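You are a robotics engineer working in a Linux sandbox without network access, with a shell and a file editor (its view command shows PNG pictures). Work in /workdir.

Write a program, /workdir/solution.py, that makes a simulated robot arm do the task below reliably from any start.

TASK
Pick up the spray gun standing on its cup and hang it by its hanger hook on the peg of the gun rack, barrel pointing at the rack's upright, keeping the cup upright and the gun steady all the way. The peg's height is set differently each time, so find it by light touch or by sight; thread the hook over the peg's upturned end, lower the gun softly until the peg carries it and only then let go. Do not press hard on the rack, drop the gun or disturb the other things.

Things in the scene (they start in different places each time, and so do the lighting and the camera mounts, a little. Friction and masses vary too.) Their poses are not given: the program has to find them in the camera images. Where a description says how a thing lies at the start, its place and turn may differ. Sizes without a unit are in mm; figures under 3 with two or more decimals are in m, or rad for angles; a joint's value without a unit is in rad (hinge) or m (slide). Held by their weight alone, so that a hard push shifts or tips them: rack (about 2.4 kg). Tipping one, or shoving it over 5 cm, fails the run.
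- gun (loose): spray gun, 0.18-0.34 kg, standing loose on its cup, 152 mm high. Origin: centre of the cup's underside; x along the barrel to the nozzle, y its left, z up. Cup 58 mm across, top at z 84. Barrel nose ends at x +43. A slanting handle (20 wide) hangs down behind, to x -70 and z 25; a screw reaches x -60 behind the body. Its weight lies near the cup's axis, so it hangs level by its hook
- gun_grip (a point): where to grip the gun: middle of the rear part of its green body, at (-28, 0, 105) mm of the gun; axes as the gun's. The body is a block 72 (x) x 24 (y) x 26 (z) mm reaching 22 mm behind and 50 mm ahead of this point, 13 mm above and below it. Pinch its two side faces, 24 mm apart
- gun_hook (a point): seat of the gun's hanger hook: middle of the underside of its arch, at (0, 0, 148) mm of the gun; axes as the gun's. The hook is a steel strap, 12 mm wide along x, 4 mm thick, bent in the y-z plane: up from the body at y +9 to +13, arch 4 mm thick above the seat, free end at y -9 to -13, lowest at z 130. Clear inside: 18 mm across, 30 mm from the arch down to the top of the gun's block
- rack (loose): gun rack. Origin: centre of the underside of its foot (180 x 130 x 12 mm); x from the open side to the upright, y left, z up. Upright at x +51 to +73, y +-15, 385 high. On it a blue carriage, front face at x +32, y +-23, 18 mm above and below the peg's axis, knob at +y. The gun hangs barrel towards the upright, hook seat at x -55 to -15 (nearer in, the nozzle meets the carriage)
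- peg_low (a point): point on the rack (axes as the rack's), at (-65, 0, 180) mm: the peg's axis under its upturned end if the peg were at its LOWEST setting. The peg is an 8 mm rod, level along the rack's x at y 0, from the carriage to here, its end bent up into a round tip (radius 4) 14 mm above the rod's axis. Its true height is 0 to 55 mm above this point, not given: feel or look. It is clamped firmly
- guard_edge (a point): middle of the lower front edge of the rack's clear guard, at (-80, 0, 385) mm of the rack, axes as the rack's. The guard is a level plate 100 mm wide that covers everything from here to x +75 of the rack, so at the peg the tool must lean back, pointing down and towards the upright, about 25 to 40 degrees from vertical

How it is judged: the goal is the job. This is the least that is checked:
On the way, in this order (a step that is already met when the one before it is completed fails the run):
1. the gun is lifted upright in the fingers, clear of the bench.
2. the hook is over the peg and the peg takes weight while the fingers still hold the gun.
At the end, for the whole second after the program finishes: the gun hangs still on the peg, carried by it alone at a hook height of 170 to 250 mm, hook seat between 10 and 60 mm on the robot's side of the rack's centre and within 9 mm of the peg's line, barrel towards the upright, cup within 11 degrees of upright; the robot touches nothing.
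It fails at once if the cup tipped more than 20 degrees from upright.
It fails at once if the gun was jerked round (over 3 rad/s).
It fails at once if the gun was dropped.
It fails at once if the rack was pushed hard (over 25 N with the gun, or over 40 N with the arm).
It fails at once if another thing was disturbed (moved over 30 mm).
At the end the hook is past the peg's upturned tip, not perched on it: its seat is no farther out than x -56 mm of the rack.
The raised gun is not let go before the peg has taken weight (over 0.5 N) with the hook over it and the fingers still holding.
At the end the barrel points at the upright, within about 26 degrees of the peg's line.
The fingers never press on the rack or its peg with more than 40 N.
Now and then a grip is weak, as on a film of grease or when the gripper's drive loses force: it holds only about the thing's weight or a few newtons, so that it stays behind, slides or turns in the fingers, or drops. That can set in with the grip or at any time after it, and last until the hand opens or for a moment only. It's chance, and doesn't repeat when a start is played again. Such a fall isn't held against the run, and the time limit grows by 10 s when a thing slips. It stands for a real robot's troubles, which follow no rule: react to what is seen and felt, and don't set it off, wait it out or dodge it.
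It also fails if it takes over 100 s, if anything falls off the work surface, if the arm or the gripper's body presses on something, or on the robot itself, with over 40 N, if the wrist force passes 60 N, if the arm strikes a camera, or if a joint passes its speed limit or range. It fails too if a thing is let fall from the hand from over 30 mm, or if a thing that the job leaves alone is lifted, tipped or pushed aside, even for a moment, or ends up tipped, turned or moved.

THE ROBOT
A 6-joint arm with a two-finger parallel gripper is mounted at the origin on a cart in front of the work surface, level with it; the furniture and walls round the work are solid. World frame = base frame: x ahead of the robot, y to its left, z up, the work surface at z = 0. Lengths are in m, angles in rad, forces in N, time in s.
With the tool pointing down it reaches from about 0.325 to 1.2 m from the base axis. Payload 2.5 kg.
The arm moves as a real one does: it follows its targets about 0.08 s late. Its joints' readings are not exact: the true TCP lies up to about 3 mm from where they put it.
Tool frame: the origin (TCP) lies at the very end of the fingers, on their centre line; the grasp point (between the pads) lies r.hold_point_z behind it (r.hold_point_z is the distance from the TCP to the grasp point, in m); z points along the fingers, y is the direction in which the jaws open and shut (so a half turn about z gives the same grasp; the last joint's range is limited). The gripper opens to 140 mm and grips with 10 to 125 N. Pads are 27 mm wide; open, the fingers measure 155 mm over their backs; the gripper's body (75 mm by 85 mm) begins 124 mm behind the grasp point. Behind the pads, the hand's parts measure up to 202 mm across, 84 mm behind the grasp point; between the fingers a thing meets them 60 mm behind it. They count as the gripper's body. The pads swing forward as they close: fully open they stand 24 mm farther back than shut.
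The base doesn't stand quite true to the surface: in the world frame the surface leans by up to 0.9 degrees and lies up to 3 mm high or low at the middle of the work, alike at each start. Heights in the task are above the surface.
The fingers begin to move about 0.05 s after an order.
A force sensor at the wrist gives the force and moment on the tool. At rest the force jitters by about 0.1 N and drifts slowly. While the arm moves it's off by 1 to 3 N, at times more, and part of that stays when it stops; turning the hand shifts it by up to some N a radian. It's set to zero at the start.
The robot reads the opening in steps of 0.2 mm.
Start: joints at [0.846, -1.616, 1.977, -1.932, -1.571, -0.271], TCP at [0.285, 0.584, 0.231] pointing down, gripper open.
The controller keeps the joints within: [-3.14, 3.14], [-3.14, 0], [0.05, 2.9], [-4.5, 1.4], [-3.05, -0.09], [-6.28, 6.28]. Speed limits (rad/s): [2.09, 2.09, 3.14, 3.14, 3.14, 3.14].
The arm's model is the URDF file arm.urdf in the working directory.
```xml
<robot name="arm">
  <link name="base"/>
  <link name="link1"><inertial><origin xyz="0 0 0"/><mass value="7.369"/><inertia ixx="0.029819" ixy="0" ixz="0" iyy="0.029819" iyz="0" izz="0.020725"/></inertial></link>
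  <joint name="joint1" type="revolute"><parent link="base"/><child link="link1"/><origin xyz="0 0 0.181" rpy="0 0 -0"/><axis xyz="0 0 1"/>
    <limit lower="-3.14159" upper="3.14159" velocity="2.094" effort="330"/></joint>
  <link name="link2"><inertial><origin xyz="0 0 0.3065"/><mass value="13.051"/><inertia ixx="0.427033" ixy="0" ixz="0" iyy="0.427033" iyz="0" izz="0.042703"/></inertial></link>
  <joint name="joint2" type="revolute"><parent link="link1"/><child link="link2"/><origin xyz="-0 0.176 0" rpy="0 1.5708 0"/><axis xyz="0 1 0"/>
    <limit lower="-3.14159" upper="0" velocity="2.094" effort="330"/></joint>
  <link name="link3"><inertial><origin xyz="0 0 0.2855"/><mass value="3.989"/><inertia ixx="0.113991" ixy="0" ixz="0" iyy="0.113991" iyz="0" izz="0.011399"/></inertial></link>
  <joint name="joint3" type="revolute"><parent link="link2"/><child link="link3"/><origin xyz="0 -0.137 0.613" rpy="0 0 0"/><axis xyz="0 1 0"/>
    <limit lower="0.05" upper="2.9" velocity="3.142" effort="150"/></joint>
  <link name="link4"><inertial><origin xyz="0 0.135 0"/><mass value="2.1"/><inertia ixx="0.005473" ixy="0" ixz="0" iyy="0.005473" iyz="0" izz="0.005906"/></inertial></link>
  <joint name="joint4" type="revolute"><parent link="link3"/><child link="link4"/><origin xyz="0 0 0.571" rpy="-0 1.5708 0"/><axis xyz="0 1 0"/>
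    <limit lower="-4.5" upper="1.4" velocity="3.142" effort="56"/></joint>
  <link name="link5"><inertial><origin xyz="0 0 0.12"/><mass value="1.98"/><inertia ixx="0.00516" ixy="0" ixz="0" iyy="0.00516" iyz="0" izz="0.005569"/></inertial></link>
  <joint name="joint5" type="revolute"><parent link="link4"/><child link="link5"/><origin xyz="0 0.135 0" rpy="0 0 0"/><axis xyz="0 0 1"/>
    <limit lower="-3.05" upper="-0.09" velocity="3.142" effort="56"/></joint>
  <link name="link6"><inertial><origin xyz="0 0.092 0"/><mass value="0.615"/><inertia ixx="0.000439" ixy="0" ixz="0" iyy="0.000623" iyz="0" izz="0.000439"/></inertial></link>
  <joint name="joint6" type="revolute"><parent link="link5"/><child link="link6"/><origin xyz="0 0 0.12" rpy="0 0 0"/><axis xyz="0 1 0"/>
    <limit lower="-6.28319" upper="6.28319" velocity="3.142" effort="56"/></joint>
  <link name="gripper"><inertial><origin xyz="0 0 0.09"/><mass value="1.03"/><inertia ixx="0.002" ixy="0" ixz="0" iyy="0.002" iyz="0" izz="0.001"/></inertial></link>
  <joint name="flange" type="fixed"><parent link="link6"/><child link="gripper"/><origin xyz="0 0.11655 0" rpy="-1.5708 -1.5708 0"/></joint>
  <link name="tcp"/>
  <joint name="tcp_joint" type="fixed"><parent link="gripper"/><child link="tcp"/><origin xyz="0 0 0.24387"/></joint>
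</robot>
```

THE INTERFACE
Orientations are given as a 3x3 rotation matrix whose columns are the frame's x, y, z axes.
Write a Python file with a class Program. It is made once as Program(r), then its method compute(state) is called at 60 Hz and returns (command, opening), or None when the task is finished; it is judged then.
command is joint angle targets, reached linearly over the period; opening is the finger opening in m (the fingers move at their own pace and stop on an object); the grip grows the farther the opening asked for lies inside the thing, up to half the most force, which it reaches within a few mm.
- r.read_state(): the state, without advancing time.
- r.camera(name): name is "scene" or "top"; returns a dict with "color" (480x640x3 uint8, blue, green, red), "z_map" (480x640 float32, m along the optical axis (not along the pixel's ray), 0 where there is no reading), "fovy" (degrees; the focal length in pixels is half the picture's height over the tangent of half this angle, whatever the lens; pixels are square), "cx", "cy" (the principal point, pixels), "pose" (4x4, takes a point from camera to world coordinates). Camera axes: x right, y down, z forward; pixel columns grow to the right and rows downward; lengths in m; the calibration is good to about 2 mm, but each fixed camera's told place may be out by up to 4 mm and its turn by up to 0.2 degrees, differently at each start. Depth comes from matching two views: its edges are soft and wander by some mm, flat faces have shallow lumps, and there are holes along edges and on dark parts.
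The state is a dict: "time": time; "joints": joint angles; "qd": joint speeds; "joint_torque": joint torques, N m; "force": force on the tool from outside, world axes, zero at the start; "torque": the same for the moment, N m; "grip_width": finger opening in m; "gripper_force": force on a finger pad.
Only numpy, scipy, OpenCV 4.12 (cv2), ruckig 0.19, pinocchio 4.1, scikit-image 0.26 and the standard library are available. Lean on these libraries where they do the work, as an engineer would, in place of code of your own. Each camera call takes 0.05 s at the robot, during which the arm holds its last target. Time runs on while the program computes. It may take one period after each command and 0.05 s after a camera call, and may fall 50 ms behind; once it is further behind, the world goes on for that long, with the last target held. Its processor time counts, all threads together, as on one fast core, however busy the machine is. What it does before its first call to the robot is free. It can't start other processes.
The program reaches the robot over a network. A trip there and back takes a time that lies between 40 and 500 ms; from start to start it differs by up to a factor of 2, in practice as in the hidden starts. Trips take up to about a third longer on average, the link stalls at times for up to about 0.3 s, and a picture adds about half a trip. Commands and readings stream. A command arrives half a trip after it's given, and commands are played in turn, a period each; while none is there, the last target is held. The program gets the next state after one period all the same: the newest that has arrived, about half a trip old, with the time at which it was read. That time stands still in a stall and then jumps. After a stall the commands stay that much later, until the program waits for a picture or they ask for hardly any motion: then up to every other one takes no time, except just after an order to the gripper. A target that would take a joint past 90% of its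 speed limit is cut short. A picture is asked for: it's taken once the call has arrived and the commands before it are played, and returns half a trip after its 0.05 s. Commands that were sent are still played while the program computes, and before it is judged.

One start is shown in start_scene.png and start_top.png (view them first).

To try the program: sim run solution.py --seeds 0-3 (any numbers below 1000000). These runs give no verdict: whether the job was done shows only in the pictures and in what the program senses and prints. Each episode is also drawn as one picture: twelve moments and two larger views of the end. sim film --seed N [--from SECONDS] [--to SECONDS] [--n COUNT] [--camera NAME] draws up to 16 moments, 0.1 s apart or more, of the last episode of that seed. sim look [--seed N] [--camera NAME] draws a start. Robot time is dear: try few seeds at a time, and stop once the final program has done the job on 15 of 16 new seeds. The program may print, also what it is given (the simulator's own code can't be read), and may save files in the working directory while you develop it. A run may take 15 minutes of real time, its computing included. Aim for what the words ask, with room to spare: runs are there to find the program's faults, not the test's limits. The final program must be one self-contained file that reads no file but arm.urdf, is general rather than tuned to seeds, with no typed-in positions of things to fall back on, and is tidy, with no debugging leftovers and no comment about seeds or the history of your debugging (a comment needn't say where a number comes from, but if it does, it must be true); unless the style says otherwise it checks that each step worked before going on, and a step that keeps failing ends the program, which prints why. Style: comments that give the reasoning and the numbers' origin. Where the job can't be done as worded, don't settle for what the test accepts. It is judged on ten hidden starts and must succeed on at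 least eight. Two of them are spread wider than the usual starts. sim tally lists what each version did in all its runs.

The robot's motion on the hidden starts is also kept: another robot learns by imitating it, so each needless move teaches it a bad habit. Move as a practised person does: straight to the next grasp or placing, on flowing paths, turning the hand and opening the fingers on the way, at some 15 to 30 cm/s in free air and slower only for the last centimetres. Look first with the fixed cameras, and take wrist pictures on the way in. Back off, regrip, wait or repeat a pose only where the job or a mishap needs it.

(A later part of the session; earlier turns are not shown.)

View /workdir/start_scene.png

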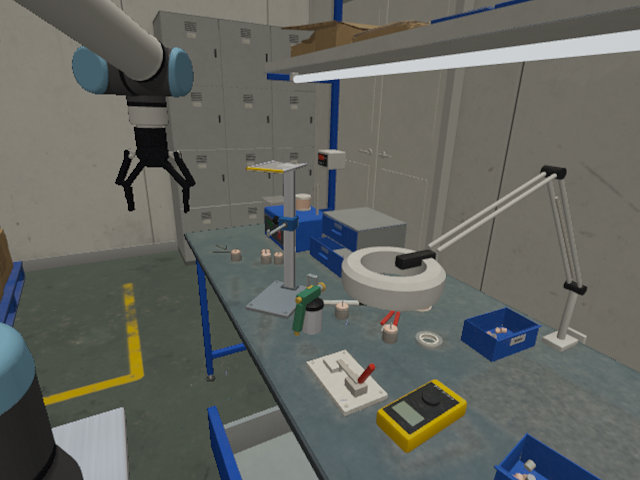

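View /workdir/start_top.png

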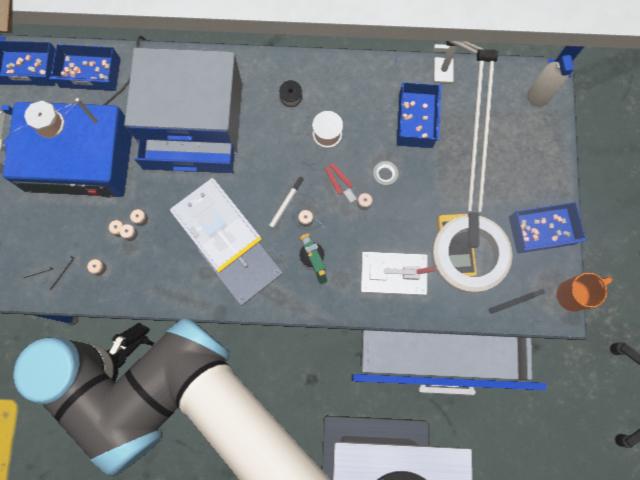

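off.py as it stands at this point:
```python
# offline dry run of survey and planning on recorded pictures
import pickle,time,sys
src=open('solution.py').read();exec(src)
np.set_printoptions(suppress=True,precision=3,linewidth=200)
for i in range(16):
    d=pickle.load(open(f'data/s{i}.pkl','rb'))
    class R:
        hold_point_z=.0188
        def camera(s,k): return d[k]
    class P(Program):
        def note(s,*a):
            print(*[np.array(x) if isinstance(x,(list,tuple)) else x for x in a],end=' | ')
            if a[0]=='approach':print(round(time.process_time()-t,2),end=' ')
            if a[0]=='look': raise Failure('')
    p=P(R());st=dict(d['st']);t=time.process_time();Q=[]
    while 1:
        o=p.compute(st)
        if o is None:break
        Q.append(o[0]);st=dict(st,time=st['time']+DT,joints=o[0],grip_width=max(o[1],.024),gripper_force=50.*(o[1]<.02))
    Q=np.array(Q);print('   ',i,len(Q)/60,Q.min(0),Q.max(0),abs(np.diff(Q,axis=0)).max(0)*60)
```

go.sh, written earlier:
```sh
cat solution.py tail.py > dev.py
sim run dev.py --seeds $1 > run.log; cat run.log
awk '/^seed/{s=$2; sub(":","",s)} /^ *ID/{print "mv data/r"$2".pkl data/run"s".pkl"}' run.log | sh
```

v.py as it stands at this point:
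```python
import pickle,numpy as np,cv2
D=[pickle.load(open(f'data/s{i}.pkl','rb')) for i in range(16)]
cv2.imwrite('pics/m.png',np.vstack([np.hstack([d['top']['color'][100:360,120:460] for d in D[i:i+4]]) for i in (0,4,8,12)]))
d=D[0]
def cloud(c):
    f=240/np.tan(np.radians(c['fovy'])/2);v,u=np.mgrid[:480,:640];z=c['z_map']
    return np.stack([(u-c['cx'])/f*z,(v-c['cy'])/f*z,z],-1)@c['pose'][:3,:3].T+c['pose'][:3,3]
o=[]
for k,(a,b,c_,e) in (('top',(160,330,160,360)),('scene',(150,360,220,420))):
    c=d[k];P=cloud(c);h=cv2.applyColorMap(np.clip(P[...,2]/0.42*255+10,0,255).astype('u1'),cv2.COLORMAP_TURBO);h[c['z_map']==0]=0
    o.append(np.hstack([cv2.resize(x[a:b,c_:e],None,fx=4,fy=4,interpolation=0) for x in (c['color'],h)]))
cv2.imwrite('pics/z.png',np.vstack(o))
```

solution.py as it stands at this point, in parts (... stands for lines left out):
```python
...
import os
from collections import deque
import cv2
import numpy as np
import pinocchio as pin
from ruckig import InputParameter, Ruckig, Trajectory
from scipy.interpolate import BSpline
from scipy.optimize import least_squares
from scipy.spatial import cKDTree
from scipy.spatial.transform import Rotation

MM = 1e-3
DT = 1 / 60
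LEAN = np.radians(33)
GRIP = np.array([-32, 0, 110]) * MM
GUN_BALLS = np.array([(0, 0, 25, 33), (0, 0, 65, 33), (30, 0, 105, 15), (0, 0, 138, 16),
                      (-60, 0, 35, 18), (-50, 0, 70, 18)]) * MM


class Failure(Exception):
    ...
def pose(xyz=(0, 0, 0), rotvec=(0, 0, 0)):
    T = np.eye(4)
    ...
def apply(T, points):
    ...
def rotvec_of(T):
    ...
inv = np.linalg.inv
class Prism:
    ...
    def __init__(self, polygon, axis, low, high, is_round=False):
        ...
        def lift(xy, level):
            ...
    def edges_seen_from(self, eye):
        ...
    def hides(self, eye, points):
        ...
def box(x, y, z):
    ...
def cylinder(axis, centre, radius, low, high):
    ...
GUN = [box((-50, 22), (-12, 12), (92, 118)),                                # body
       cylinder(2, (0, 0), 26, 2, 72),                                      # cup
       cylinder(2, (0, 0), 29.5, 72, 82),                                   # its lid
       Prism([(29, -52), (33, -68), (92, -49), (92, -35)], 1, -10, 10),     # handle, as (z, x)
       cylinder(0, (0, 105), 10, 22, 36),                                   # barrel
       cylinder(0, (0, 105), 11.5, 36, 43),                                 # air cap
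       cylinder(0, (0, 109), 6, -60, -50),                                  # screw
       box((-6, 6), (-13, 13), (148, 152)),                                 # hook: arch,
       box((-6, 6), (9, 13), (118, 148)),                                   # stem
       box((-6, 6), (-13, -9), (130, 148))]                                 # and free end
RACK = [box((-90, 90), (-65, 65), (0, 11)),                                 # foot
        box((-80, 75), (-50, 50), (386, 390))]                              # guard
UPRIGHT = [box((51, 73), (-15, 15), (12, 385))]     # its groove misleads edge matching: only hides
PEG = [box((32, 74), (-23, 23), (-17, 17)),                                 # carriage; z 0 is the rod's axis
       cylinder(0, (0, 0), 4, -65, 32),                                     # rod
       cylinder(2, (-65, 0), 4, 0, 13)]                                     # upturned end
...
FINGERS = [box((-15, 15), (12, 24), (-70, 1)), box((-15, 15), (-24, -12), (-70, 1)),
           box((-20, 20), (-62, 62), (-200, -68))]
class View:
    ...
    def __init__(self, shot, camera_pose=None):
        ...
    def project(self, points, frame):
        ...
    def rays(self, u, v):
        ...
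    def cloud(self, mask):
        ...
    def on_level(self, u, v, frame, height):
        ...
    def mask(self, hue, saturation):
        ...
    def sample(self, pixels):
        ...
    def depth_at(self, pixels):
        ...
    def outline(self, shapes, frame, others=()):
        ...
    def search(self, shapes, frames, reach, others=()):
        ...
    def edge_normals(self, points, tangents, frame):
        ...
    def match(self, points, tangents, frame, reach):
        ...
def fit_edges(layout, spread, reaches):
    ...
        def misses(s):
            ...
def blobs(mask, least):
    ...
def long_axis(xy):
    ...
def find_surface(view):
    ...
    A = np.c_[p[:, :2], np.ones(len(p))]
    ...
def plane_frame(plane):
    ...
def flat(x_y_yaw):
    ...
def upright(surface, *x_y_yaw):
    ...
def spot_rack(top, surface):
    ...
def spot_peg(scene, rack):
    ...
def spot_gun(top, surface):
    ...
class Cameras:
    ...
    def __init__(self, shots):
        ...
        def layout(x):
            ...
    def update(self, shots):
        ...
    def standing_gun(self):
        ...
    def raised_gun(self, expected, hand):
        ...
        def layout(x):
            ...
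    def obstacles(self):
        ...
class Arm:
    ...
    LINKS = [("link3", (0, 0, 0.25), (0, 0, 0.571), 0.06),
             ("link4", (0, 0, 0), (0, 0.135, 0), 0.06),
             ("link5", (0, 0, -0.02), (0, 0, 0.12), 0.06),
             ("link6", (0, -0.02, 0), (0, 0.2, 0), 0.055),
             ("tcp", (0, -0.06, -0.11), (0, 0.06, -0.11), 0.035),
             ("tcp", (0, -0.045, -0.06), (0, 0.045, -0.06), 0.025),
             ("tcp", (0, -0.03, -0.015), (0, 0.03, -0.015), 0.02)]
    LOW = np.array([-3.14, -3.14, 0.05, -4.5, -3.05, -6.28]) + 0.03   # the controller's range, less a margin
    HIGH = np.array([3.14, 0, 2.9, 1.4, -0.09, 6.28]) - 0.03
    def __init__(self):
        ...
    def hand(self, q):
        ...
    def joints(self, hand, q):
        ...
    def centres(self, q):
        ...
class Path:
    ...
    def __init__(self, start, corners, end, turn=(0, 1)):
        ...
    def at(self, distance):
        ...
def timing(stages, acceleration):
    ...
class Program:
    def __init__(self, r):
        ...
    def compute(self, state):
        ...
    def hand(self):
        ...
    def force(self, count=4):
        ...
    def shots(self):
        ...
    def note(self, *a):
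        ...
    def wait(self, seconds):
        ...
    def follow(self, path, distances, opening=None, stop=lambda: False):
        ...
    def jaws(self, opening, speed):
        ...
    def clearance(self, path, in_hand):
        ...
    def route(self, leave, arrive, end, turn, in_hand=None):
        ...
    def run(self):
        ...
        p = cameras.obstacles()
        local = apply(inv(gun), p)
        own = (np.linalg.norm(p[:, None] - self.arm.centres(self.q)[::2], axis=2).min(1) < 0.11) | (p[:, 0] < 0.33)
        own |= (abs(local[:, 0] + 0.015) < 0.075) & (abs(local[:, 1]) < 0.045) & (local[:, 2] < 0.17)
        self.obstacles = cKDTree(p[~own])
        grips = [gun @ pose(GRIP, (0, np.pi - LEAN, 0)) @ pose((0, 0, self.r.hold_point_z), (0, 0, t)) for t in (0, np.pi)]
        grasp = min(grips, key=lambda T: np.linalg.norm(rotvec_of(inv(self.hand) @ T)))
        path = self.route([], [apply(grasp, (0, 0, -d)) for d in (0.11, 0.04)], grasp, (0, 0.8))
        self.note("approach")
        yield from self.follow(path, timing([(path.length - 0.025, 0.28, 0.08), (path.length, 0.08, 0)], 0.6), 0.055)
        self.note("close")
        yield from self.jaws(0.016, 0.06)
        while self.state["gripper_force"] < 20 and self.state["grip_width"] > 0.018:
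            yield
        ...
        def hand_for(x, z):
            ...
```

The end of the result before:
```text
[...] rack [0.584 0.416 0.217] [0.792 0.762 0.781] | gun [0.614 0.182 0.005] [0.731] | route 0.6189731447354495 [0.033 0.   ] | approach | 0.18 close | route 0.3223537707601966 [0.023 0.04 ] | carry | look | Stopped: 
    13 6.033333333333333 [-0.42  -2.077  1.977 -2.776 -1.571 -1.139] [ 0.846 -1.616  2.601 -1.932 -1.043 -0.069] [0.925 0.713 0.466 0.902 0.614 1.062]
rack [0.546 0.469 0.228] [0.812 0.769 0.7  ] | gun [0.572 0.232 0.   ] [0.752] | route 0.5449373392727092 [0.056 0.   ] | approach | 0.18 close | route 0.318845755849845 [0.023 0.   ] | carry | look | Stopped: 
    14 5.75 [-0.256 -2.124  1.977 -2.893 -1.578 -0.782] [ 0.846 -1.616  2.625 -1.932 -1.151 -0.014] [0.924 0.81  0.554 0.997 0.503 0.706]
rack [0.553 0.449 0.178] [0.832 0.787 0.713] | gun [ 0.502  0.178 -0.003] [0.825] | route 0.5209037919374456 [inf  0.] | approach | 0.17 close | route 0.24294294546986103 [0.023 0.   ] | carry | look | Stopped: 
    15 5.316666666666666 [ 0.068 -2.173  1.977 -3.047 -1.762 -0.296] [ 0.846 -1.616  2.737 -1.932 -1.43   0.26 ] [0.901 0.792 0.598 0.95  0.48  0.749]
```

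```bash
cd /workdir; sed -i 's/LEAN = np.radians(33)/LEAN = np.radians(28)/; s/\[apply(grasp, (0, 0, -d)) for d in (0.11, 0.04)\]/[grasp[:3, 3] + gun[:3, :3] @ (-0.25 * d, 0, d) for d in (0.10, 0.04)]/' solution.py; OMP_NUM_THREADS=1 python3 off.py | grep -A1 -E "0.467 0.156"; bash go.sh 0-1; ls pics
```

```text
rack [0.544 0.425 0.215] [0.917 0.75  0.64 ] | gun [0.467 0.156 0.001] [0.863] | route 0.5444734711835848 [0.068 0.   ] | approach | 0.17 close | route 0.2728505669262569 [0.023 0.   ] | carry | look | Stopped: 
    6 5.533333333333333 [-0.249 -2.358  1.977 -2.685 -1.586 -0.436] [ 0.846 -1.616  2.768 -1.932 -1.361 -0.145] [1.075 0.56  0.549 0.851 0.477 0.91 ]
seed 0: ran (9.38 s, 0.18 s of it while the program computed)
  peaks (forces smoothed over 0.04 s; joint_speed as a share of its limit): {'wrist_N': 3.25, 'joint_speed': 0.27}
  printed:
    0.00 rack [0.621 0.363 0.236] [0.825 0.759 0.636]
    0.00 gun [0.689 0.149 0.003] [0.833]
    0.00 route 0.6524201708982909 [0.041 0.04 ]
    0.00 approach
    4.06 close
    4.92 route 0.3158822027044377 [0.023 0.04 ]
    4.92 carry
    7.17 look
    Stopped: lost
    ID 123094914
seed 1: ran (19.64 s, 0.22 s of it while the program computed)
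  peaks (forces smoothed over 0.04 s; joint_speed as a share of its limit): {'wrist_N': 3.44, 'joint_speed': 0.3}
  printed:
    0.00 rack [0.542 0.333 0.211] [0.712 0.737 0.713]
    0.00 gun [0.66  0.213 0.002] [0.799]
    0.00 route 0.727692266733689 [0.008 0.12 ]
    0.00 approach
    3.95 close
    4.77 route 0.3682960697435006 [0.012 0.04 ]
    4.77 carry
    6.98 look
    6.98 seen [ 1.844  5.81  -1.072] [-0.079  0.47   0.02 ] [0.832 0.711]
    6.98 thread
    10.52 lower
    13.38 touch [-40.106   0.055   1.109]
    13.88 open
    14.87 retreat
    16.12 hang [-39.266   0.352   1.187] [ 0.018 -0.46  -0.123] [0.907 0.699]
    16.12 hang [-39.319   0.352   1.227] [-0.001 -0.472 -0.106] [0.881 0.685]
    16.12 hang [-39.217   0.336   1.167] [-0.027 -0.342 -0.153] [0.896 0.71 ]
    ID 117562674
seed 0 drawn, picture: /workdir/pics/film_18_0.png
seed 1 drawn, picture: /workdir/pics/film_18_1.png
2 run
film_18_0.png
film_18_1.png
look_1.png
look_2.png
look_3.png
look_4.png
look_5.png
look_6.png
m.png
z.png
```

View /workdir/pics/film_18_1.png

```bash
cd /workdir; cat > insp.py <<'E'
import pickle,sys,time
exec(open('solution.py').read())
np.set_printoptions(suppress=True,precision=3,linewidth=200)
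def draw(view,shapes,fr,ot,cen,w=40,h=40,S=6):
    c=view.project([cen],np.eye(4))[0][0].astype(int)
    im=cv2.resize(cv2.getRectSubPix(view.colour,(2*w+1,2*h+1),tuple(map(float,c))),None,fx=S,fy=S,interpolation=cv2.INTER_CUBIC)*1.15
    im=np.clip(im,0,255).astype('u1')
    for sh,f,o in zip(shapes,fr,ot):
      for q in view.project(view.outline(sh,f,o)[0],f)[0]:
        cv2.circle(im,tuple(((q-c+[w,h]+.5)*S-.5).round().astype(int).tolist()),1,(0,0,255),-1)
    return im
def plot(log,notes,W=1900):
    im=np.full((900,W,3),255,'u1');n=len(log);X=np.arange(n)*W/n
    def tr(y,y0,sc,col): cv2.polylines(im,[np.c_[X,y0-np.clip(np.array(y)*sc,-300,300)].astype('i4')],0,col,1,cv2.LINE_AA)
    cols=[(0,0,255),(0,160,0),(255,0,0)]
    for g in range(-6,7): cv2.line(im,(0,200-g*30),(W,200-g*30),(225,)*3);cv2.line(im,(0,570-g*25),(W,570-g*25),(235,)*3)
    for k in range(3):
        tr([l[0]['force'][k] for l in log],200,30,cols[k]);tr([l[0]['torque'][k] for l in log],570,250,cols[k])
    tr([l[0]['gripper_force'] for l in log],890,2,(0,0,255));tr([l[0]['grip_width'] for l in log],890,2000,(0,0,0));tr([l[2] for l in log],890,2000,(150,150,150))
    for j,(i,a) in enumerate(notes):
        cv2.line(im,(int(i*W/n),0),(int(i*W/n),900),(180,180,180));cv2.putText(im,a[0],(int(i*W/n),15+j%4*14),0,.5,(0,0,0))
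    return im
if __name__=='__main__':
    rows=[];pl=[]
    for sd in sys.argv[1:]:
        log,notes,pics=pickle.load(open(f'data/run{sd}.pkl','rb'));pl.append(plot(log,notes))
        if len(pics)<2: continue
        C=Cameras(pics[0][0]);C.update(pics[1][0]);hand=Arm().hand(pics[1][1])
        exp=C.peg@pose((-.13,0,-.127));t=time.process_time();g=C.raised_gun(exp,hand);print(sd,C.shares,time.process_time()-t)
        _,_,g,ot=C.layout[0];d=inv(exp)@g;print(d[:3,3]*1e3,np.degrees(rotvec_of(d)))
        rows.append(np.hstack([draw(v,[GUN,PEG],[g,C.peg],[ot,[(UPRIGHT+RACK,C.rack)]],apply(exp,(0.02,0,.09))) for v in (C.top,C.scene)]))
    if rows:
        rows+=[rows[0]*0]*(len(rows)%2)
        cv2.imwrite('pics/z.png',np.vstack([np.hstack(rows[i:i+2]) for i in range(0,len(rows),2)]))
    cv2.imwrite('pics/p.png',np.vstack(pl[-2:]))
E
python3 insp.py 0 1
```

View /workdir/pics/z.png

View /workdir/pics/p.png

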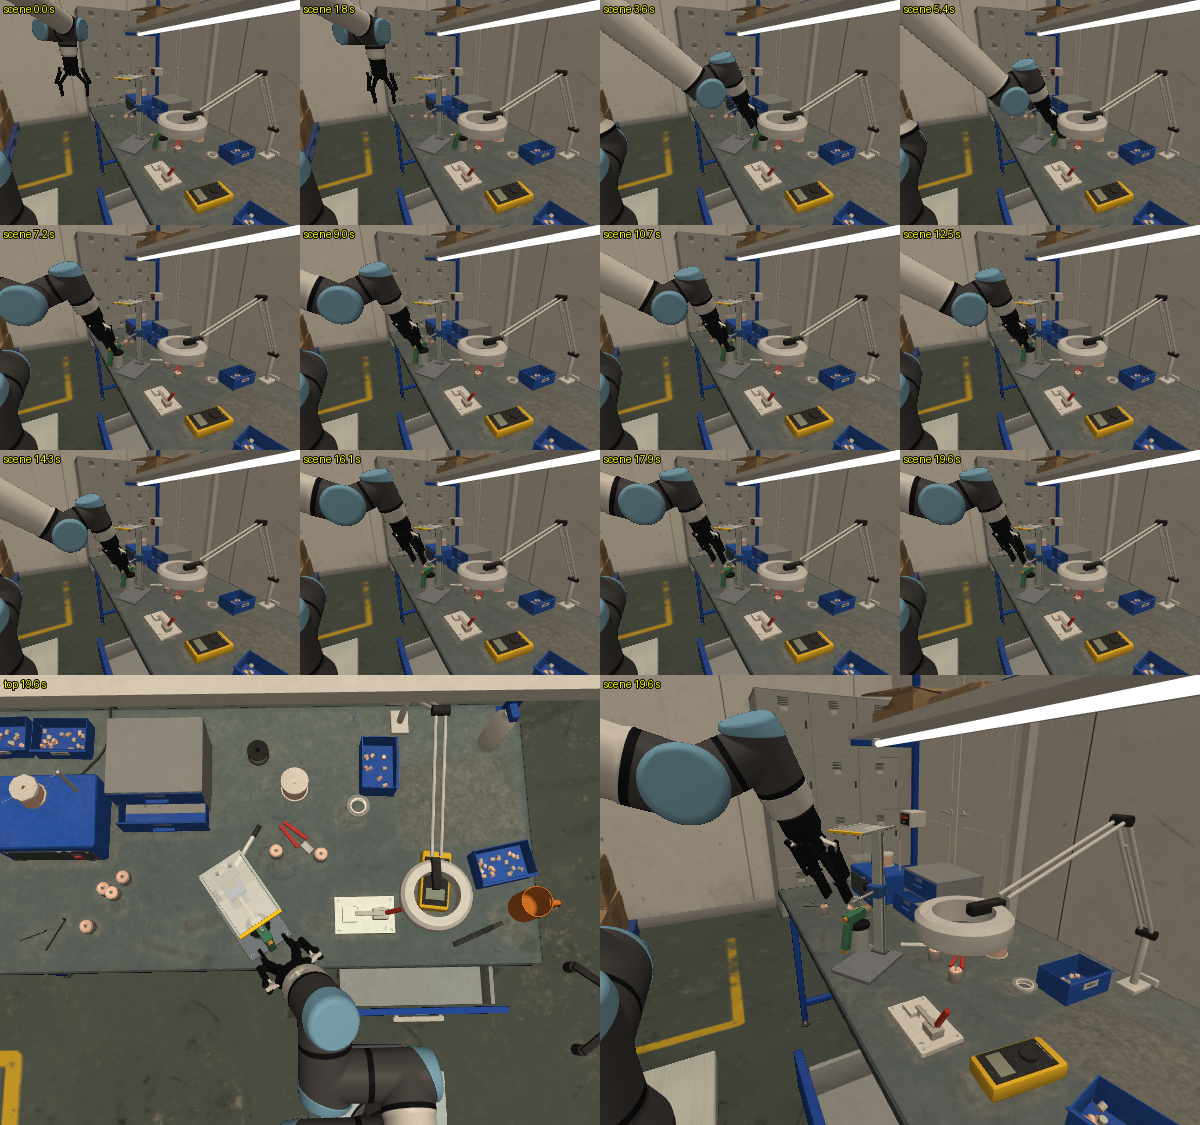

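```text
0 [np.float64(0.31223628691983124), np.float64(0.19318181818181818)] 0.07097005899999997
[11.906 -5.471 33.996] [ -0.897 -15.658   1.533]
1 [np.float64(0.8324873096446701), np.float64(0.7112970711297071)] 0.07603387699999997
[ 1.843  5.81  -1.072] [-0.079  0.471  0.02 ]
```

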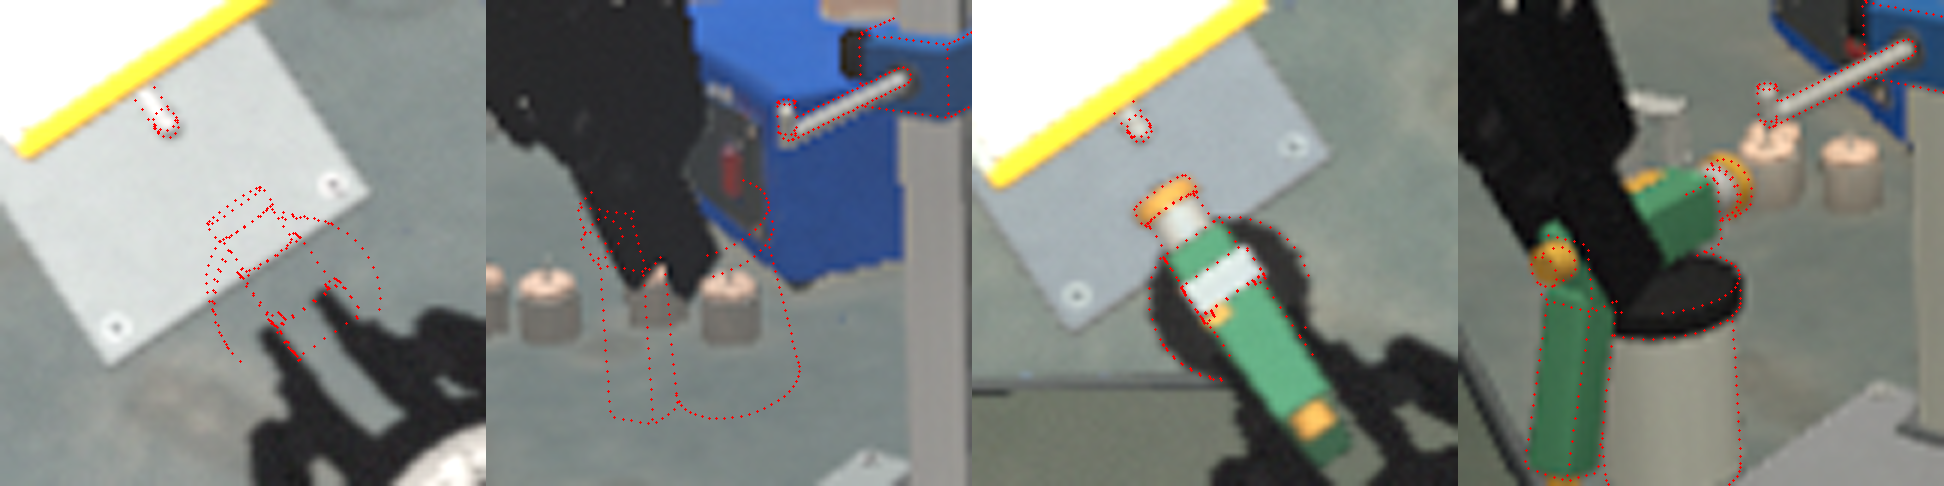

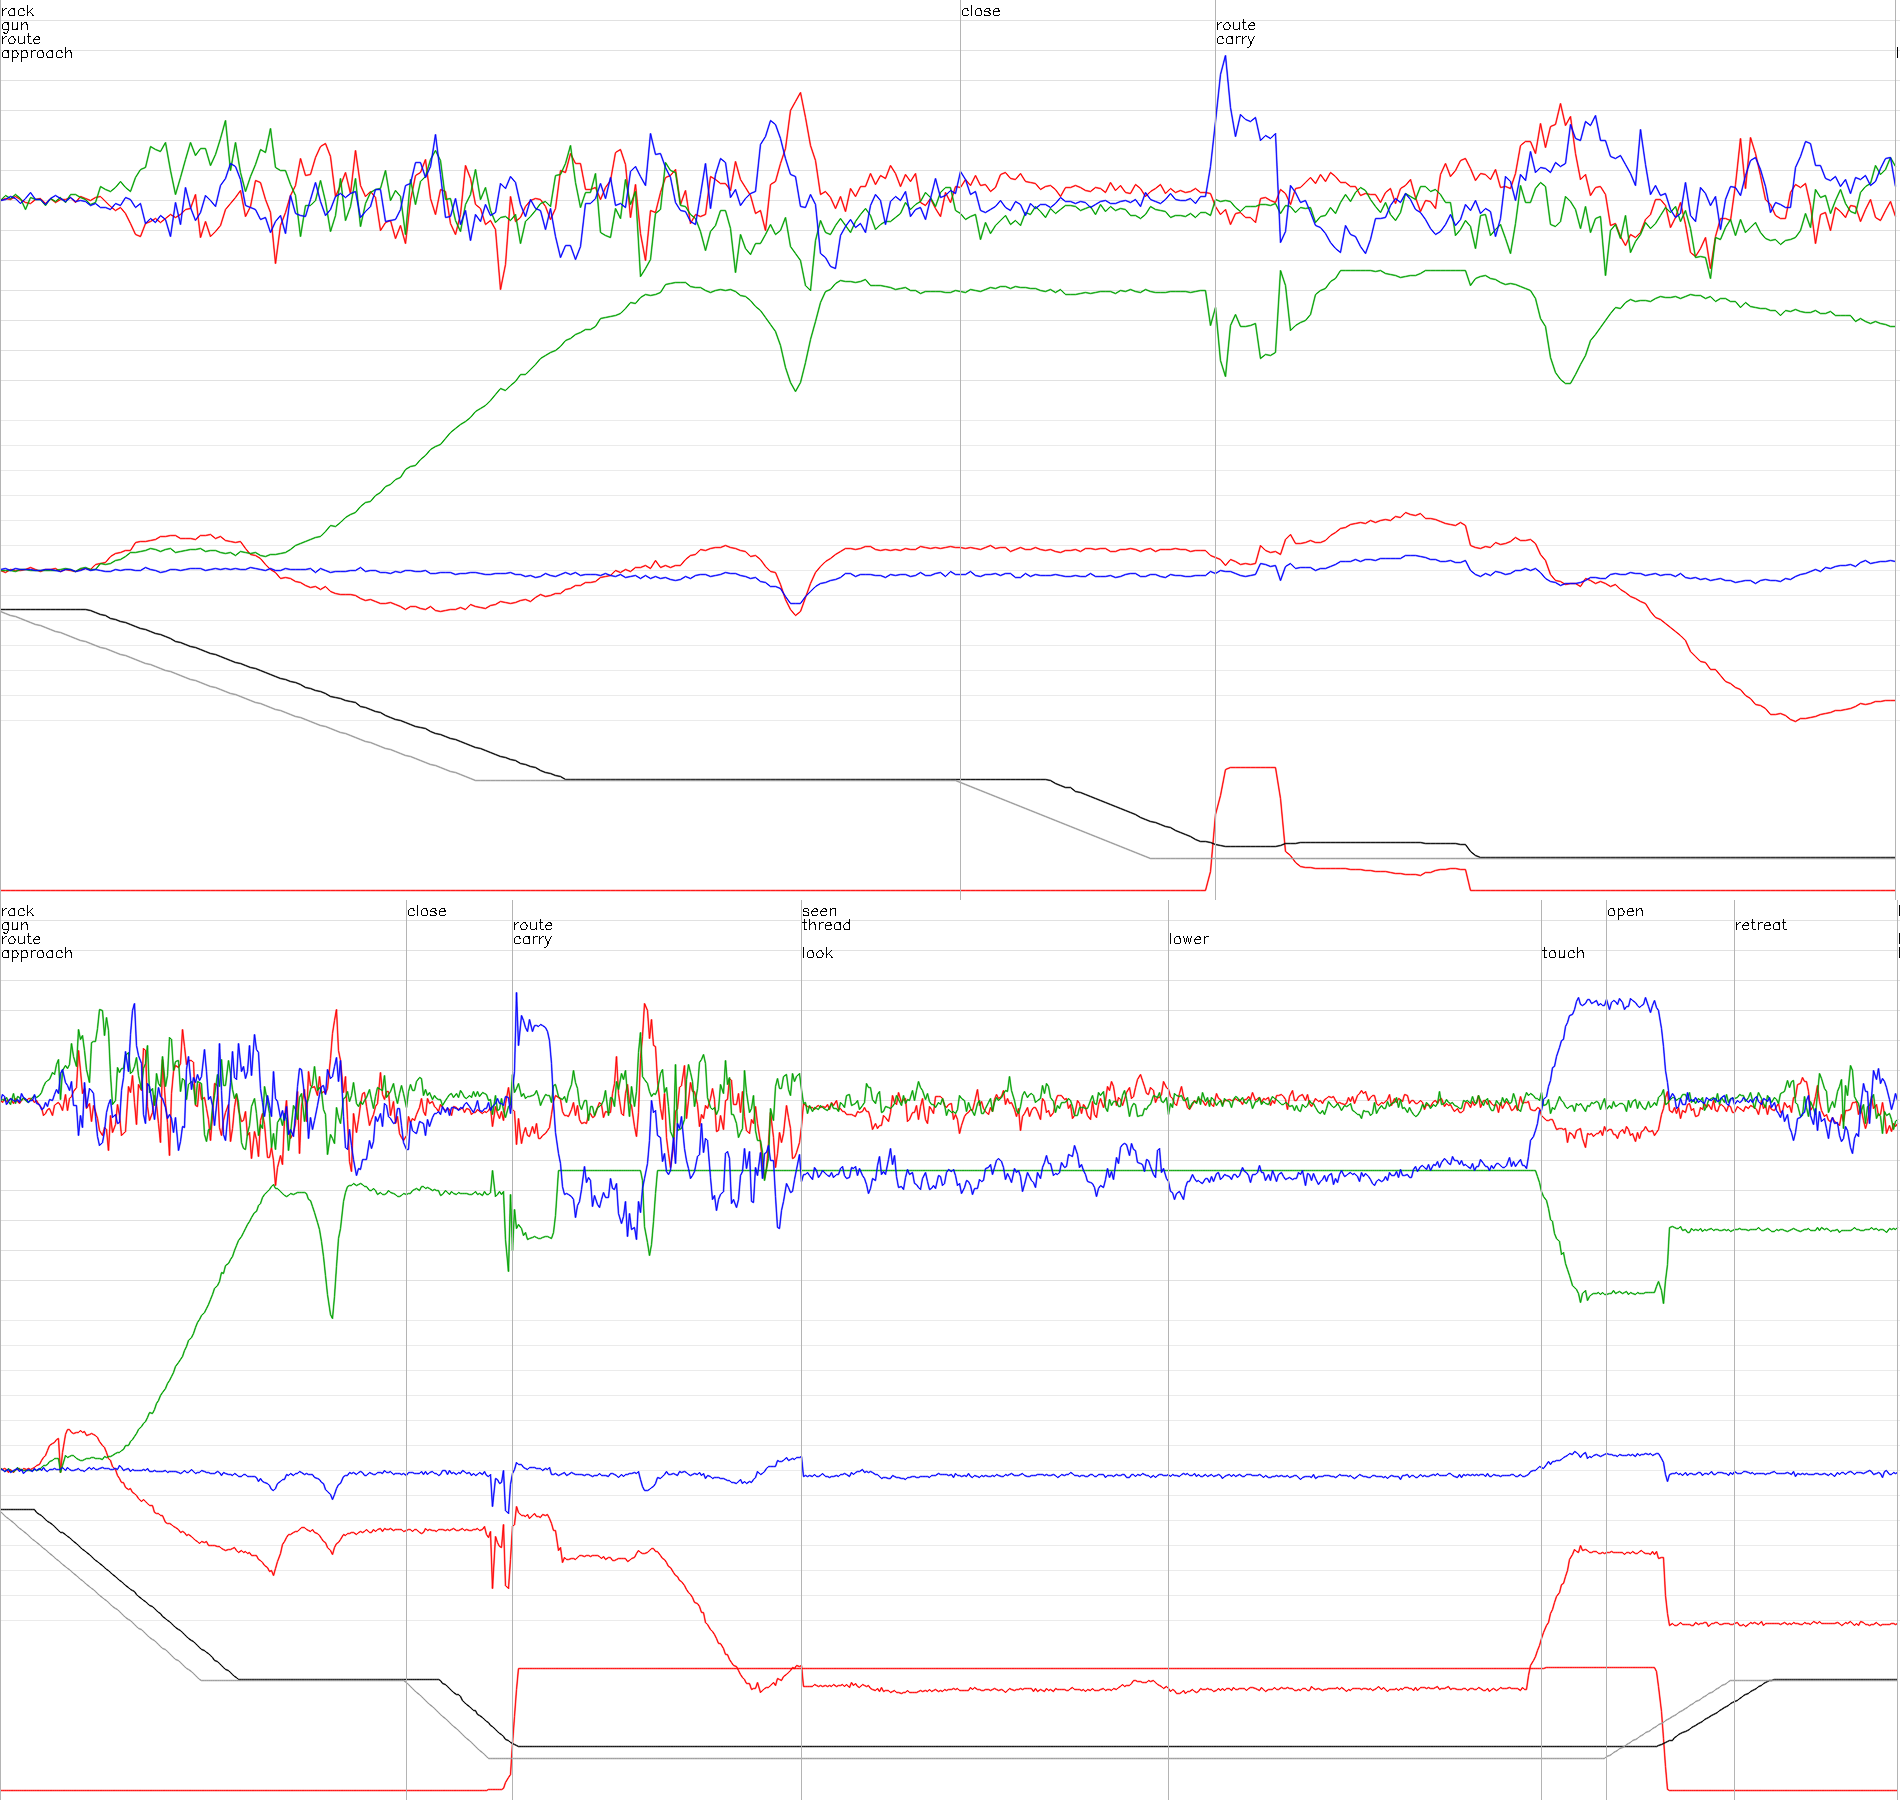

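```bash
cd /workdir; sim film --seed 0 --from 4.6 --to 6.4 --n 12 --camera top; sim film --seed 0 --from 4.9 --to 6.4 --n 12; python3 - <<'E'
import pickle,numpy as np
np.set_printoptions(suppress=True,precision=3,linewidth=200)
exec(open('solution.py').read())
log,notes,pics=pickle.load(open('data/run0.pkl','rb'));A=Arm()
for st,q,o in log[248:320:2]: print(round(st['time'],3),A.hand(st['joints'])[:3,3],A.hand(q)[2,3].round(4),st['force'],round(st['gripper_force'],1),round(st['grip_width'],4))
cv2.imwrite('pics/m.png',np.hstack([cv2.resize(p[0][0]['color'][160:290,280:410],None,fx=5,fy=5) for p in pics]))
E
```

View /workdir/pics/m.png

```text
picture: /workdir/pics/part_0_0.png
picture: /workdir/pics/part_1_0.png
4.992 [0.665 0.151 0.096] 0.0965 [-0.416 -0.376  2.835] 61.1 0.0217
5.033 [0.665 0.151 0.096] 0.0972 [-0.583 -0.217  2.617] 61.1 0.0217
5.067 [0.665 0.151 0.096] 0.0983 [ 0.038 -0.151  1.998] 61.2 0.0217
5.1 [0.665 0.151 0.096] 0.0998 [-0.025 -0.185  2.066] 61.1 0.0217
5.125 [0.665 0.151 0.096] 0.1016 [ 0.345 -0.438 -1.411] 45.5 0.0224
5.158 [0.665 0.151 0.096] 0.1035 [-0.136 -0.229  0.493] 17.2 0.0234
5.2 [0.665 0.151 0.096] 0.1055 [ 0.41  -0.234 -0.082] 11.9 0.0236
5.225 [0.665 0.151 0.096] 0.1075 [ 0.759 -0.238 -0.408] 11.2 0.0236
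5.267 [0.665 0.151 0.096] 0.1096 [ 0.846 -0.552 -0.92 ] 10.9 0.0236
5.3 [0.665 0.151 0.096] 0.1119 [ 0.906 -0.241 -1.42 ] 10.8 0.0236
5.325 [0.665 0.151 0.097] 0.1145 [ 0.597 -0.076 -1.742] 10.7 0.0236
5.367 [0.665 0.151 0.098] 0.1175 [ 0.435 -0.036 -1.165] 10.4 0.0236
5.392 [0.665 0.151 0.099] 0.121 [ 0.144  0.413 -1.544] 10.1 0.0236
5.425 [0.665 0.151 0.1  ] 0.1251 [ 0.172  0.001 -1.312] 9.7 0.0236
5.458 [0.665 0.151 0.102] 0.1298 [-0.082 -0.429 -0.602] 9.3 0.0236
5.492 [0.665 0.151 0.104] 0.135 [ 0.399 -0.471 -0.194] 8.8 0.0236
5.525 [0.665 0.151 0.106] 0.1407 [ 0.367 -0.402 -0.088] 8.3 0.0236
5.558 [0.665 0.151 0.108] 0.147 [0.689 0.114 0.012] 7.9 0.0236
5.592 [0.665 0.151 0.11 ] 0.1537 [-0.393  0.464 -0.409] 7.5 0.0236
5.625 [0.665 0.151 0.113] 0.1607 [-0.053  0.29  -0.939] 8.8 0.0234
5.658 [0.665 0.151 0.115] 0.168 [ 0.849  0.194 -1.065] 10.2 0.0233
5.692 [0.665 0.151 0.118] 0.1753 [ 0.767 -0.076 -0.482] 10.5 0.0233
5.725 [0.665 0.151 0.122] 0.1826 [ 1.301 -0.974 -0.662] 10.5 0.0229
5.767 [0.665 0.151 0.127] 0.1893 [ 1.065 -0.875 -0.361] 0.0 0.0195
5.8 [0.665 0.151 0.132] 0.1949 [ 0.897 -0.533 -0.456] 0.0 0.0164
5.825 [0.665 0.151 0.136] 0.1992 [ 0.67  -1.168 -0.375] 0.0 0.0161
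5.858 [0.665 0.151 0.142] 0.2024 [ 0.419 -0.814 -0.623] 0.0 0.0161
5.9 [0.665 0.151 0.15 ] 0.2047 [ 0.392 -1.767  0.632] 0.0 0.0161
5.933 [0.665 0.151 0.157] 0.2064 [1.814 0.485 0.845] 0.0 0.0161
5.967 [0.665 0.151 0.164] 0.2076 [ 1.942 -0.093  1.611] 0.0 0.0161
6.0 [0.665 0.151 0.172] 0.2084 [2.552 0.578 1.072] 0.0 0.0161
6.033 [0.664 0.152 0.179] 0.2089 [ 2.464 -0.815  0.919] 0.0 0.0161
6.058 [0.663 0.152 0.184] 0.2091 [ 3.207 -0.721  1.108] 0.0 0.0161
6.1 [0.659 0.154 0.192] 0.2091 [ 2.771 -0.062  2.504] 0.0 0.0161
6.133 [0.655 0.156 0.197] 0.209 [ 0.681 -0.955  1.977] 0.0 0.0161
6.167 [0.649 0.158 0.201] 0.2087 [ 0.148 -1.079  2.472] 0.0 0.0161
```

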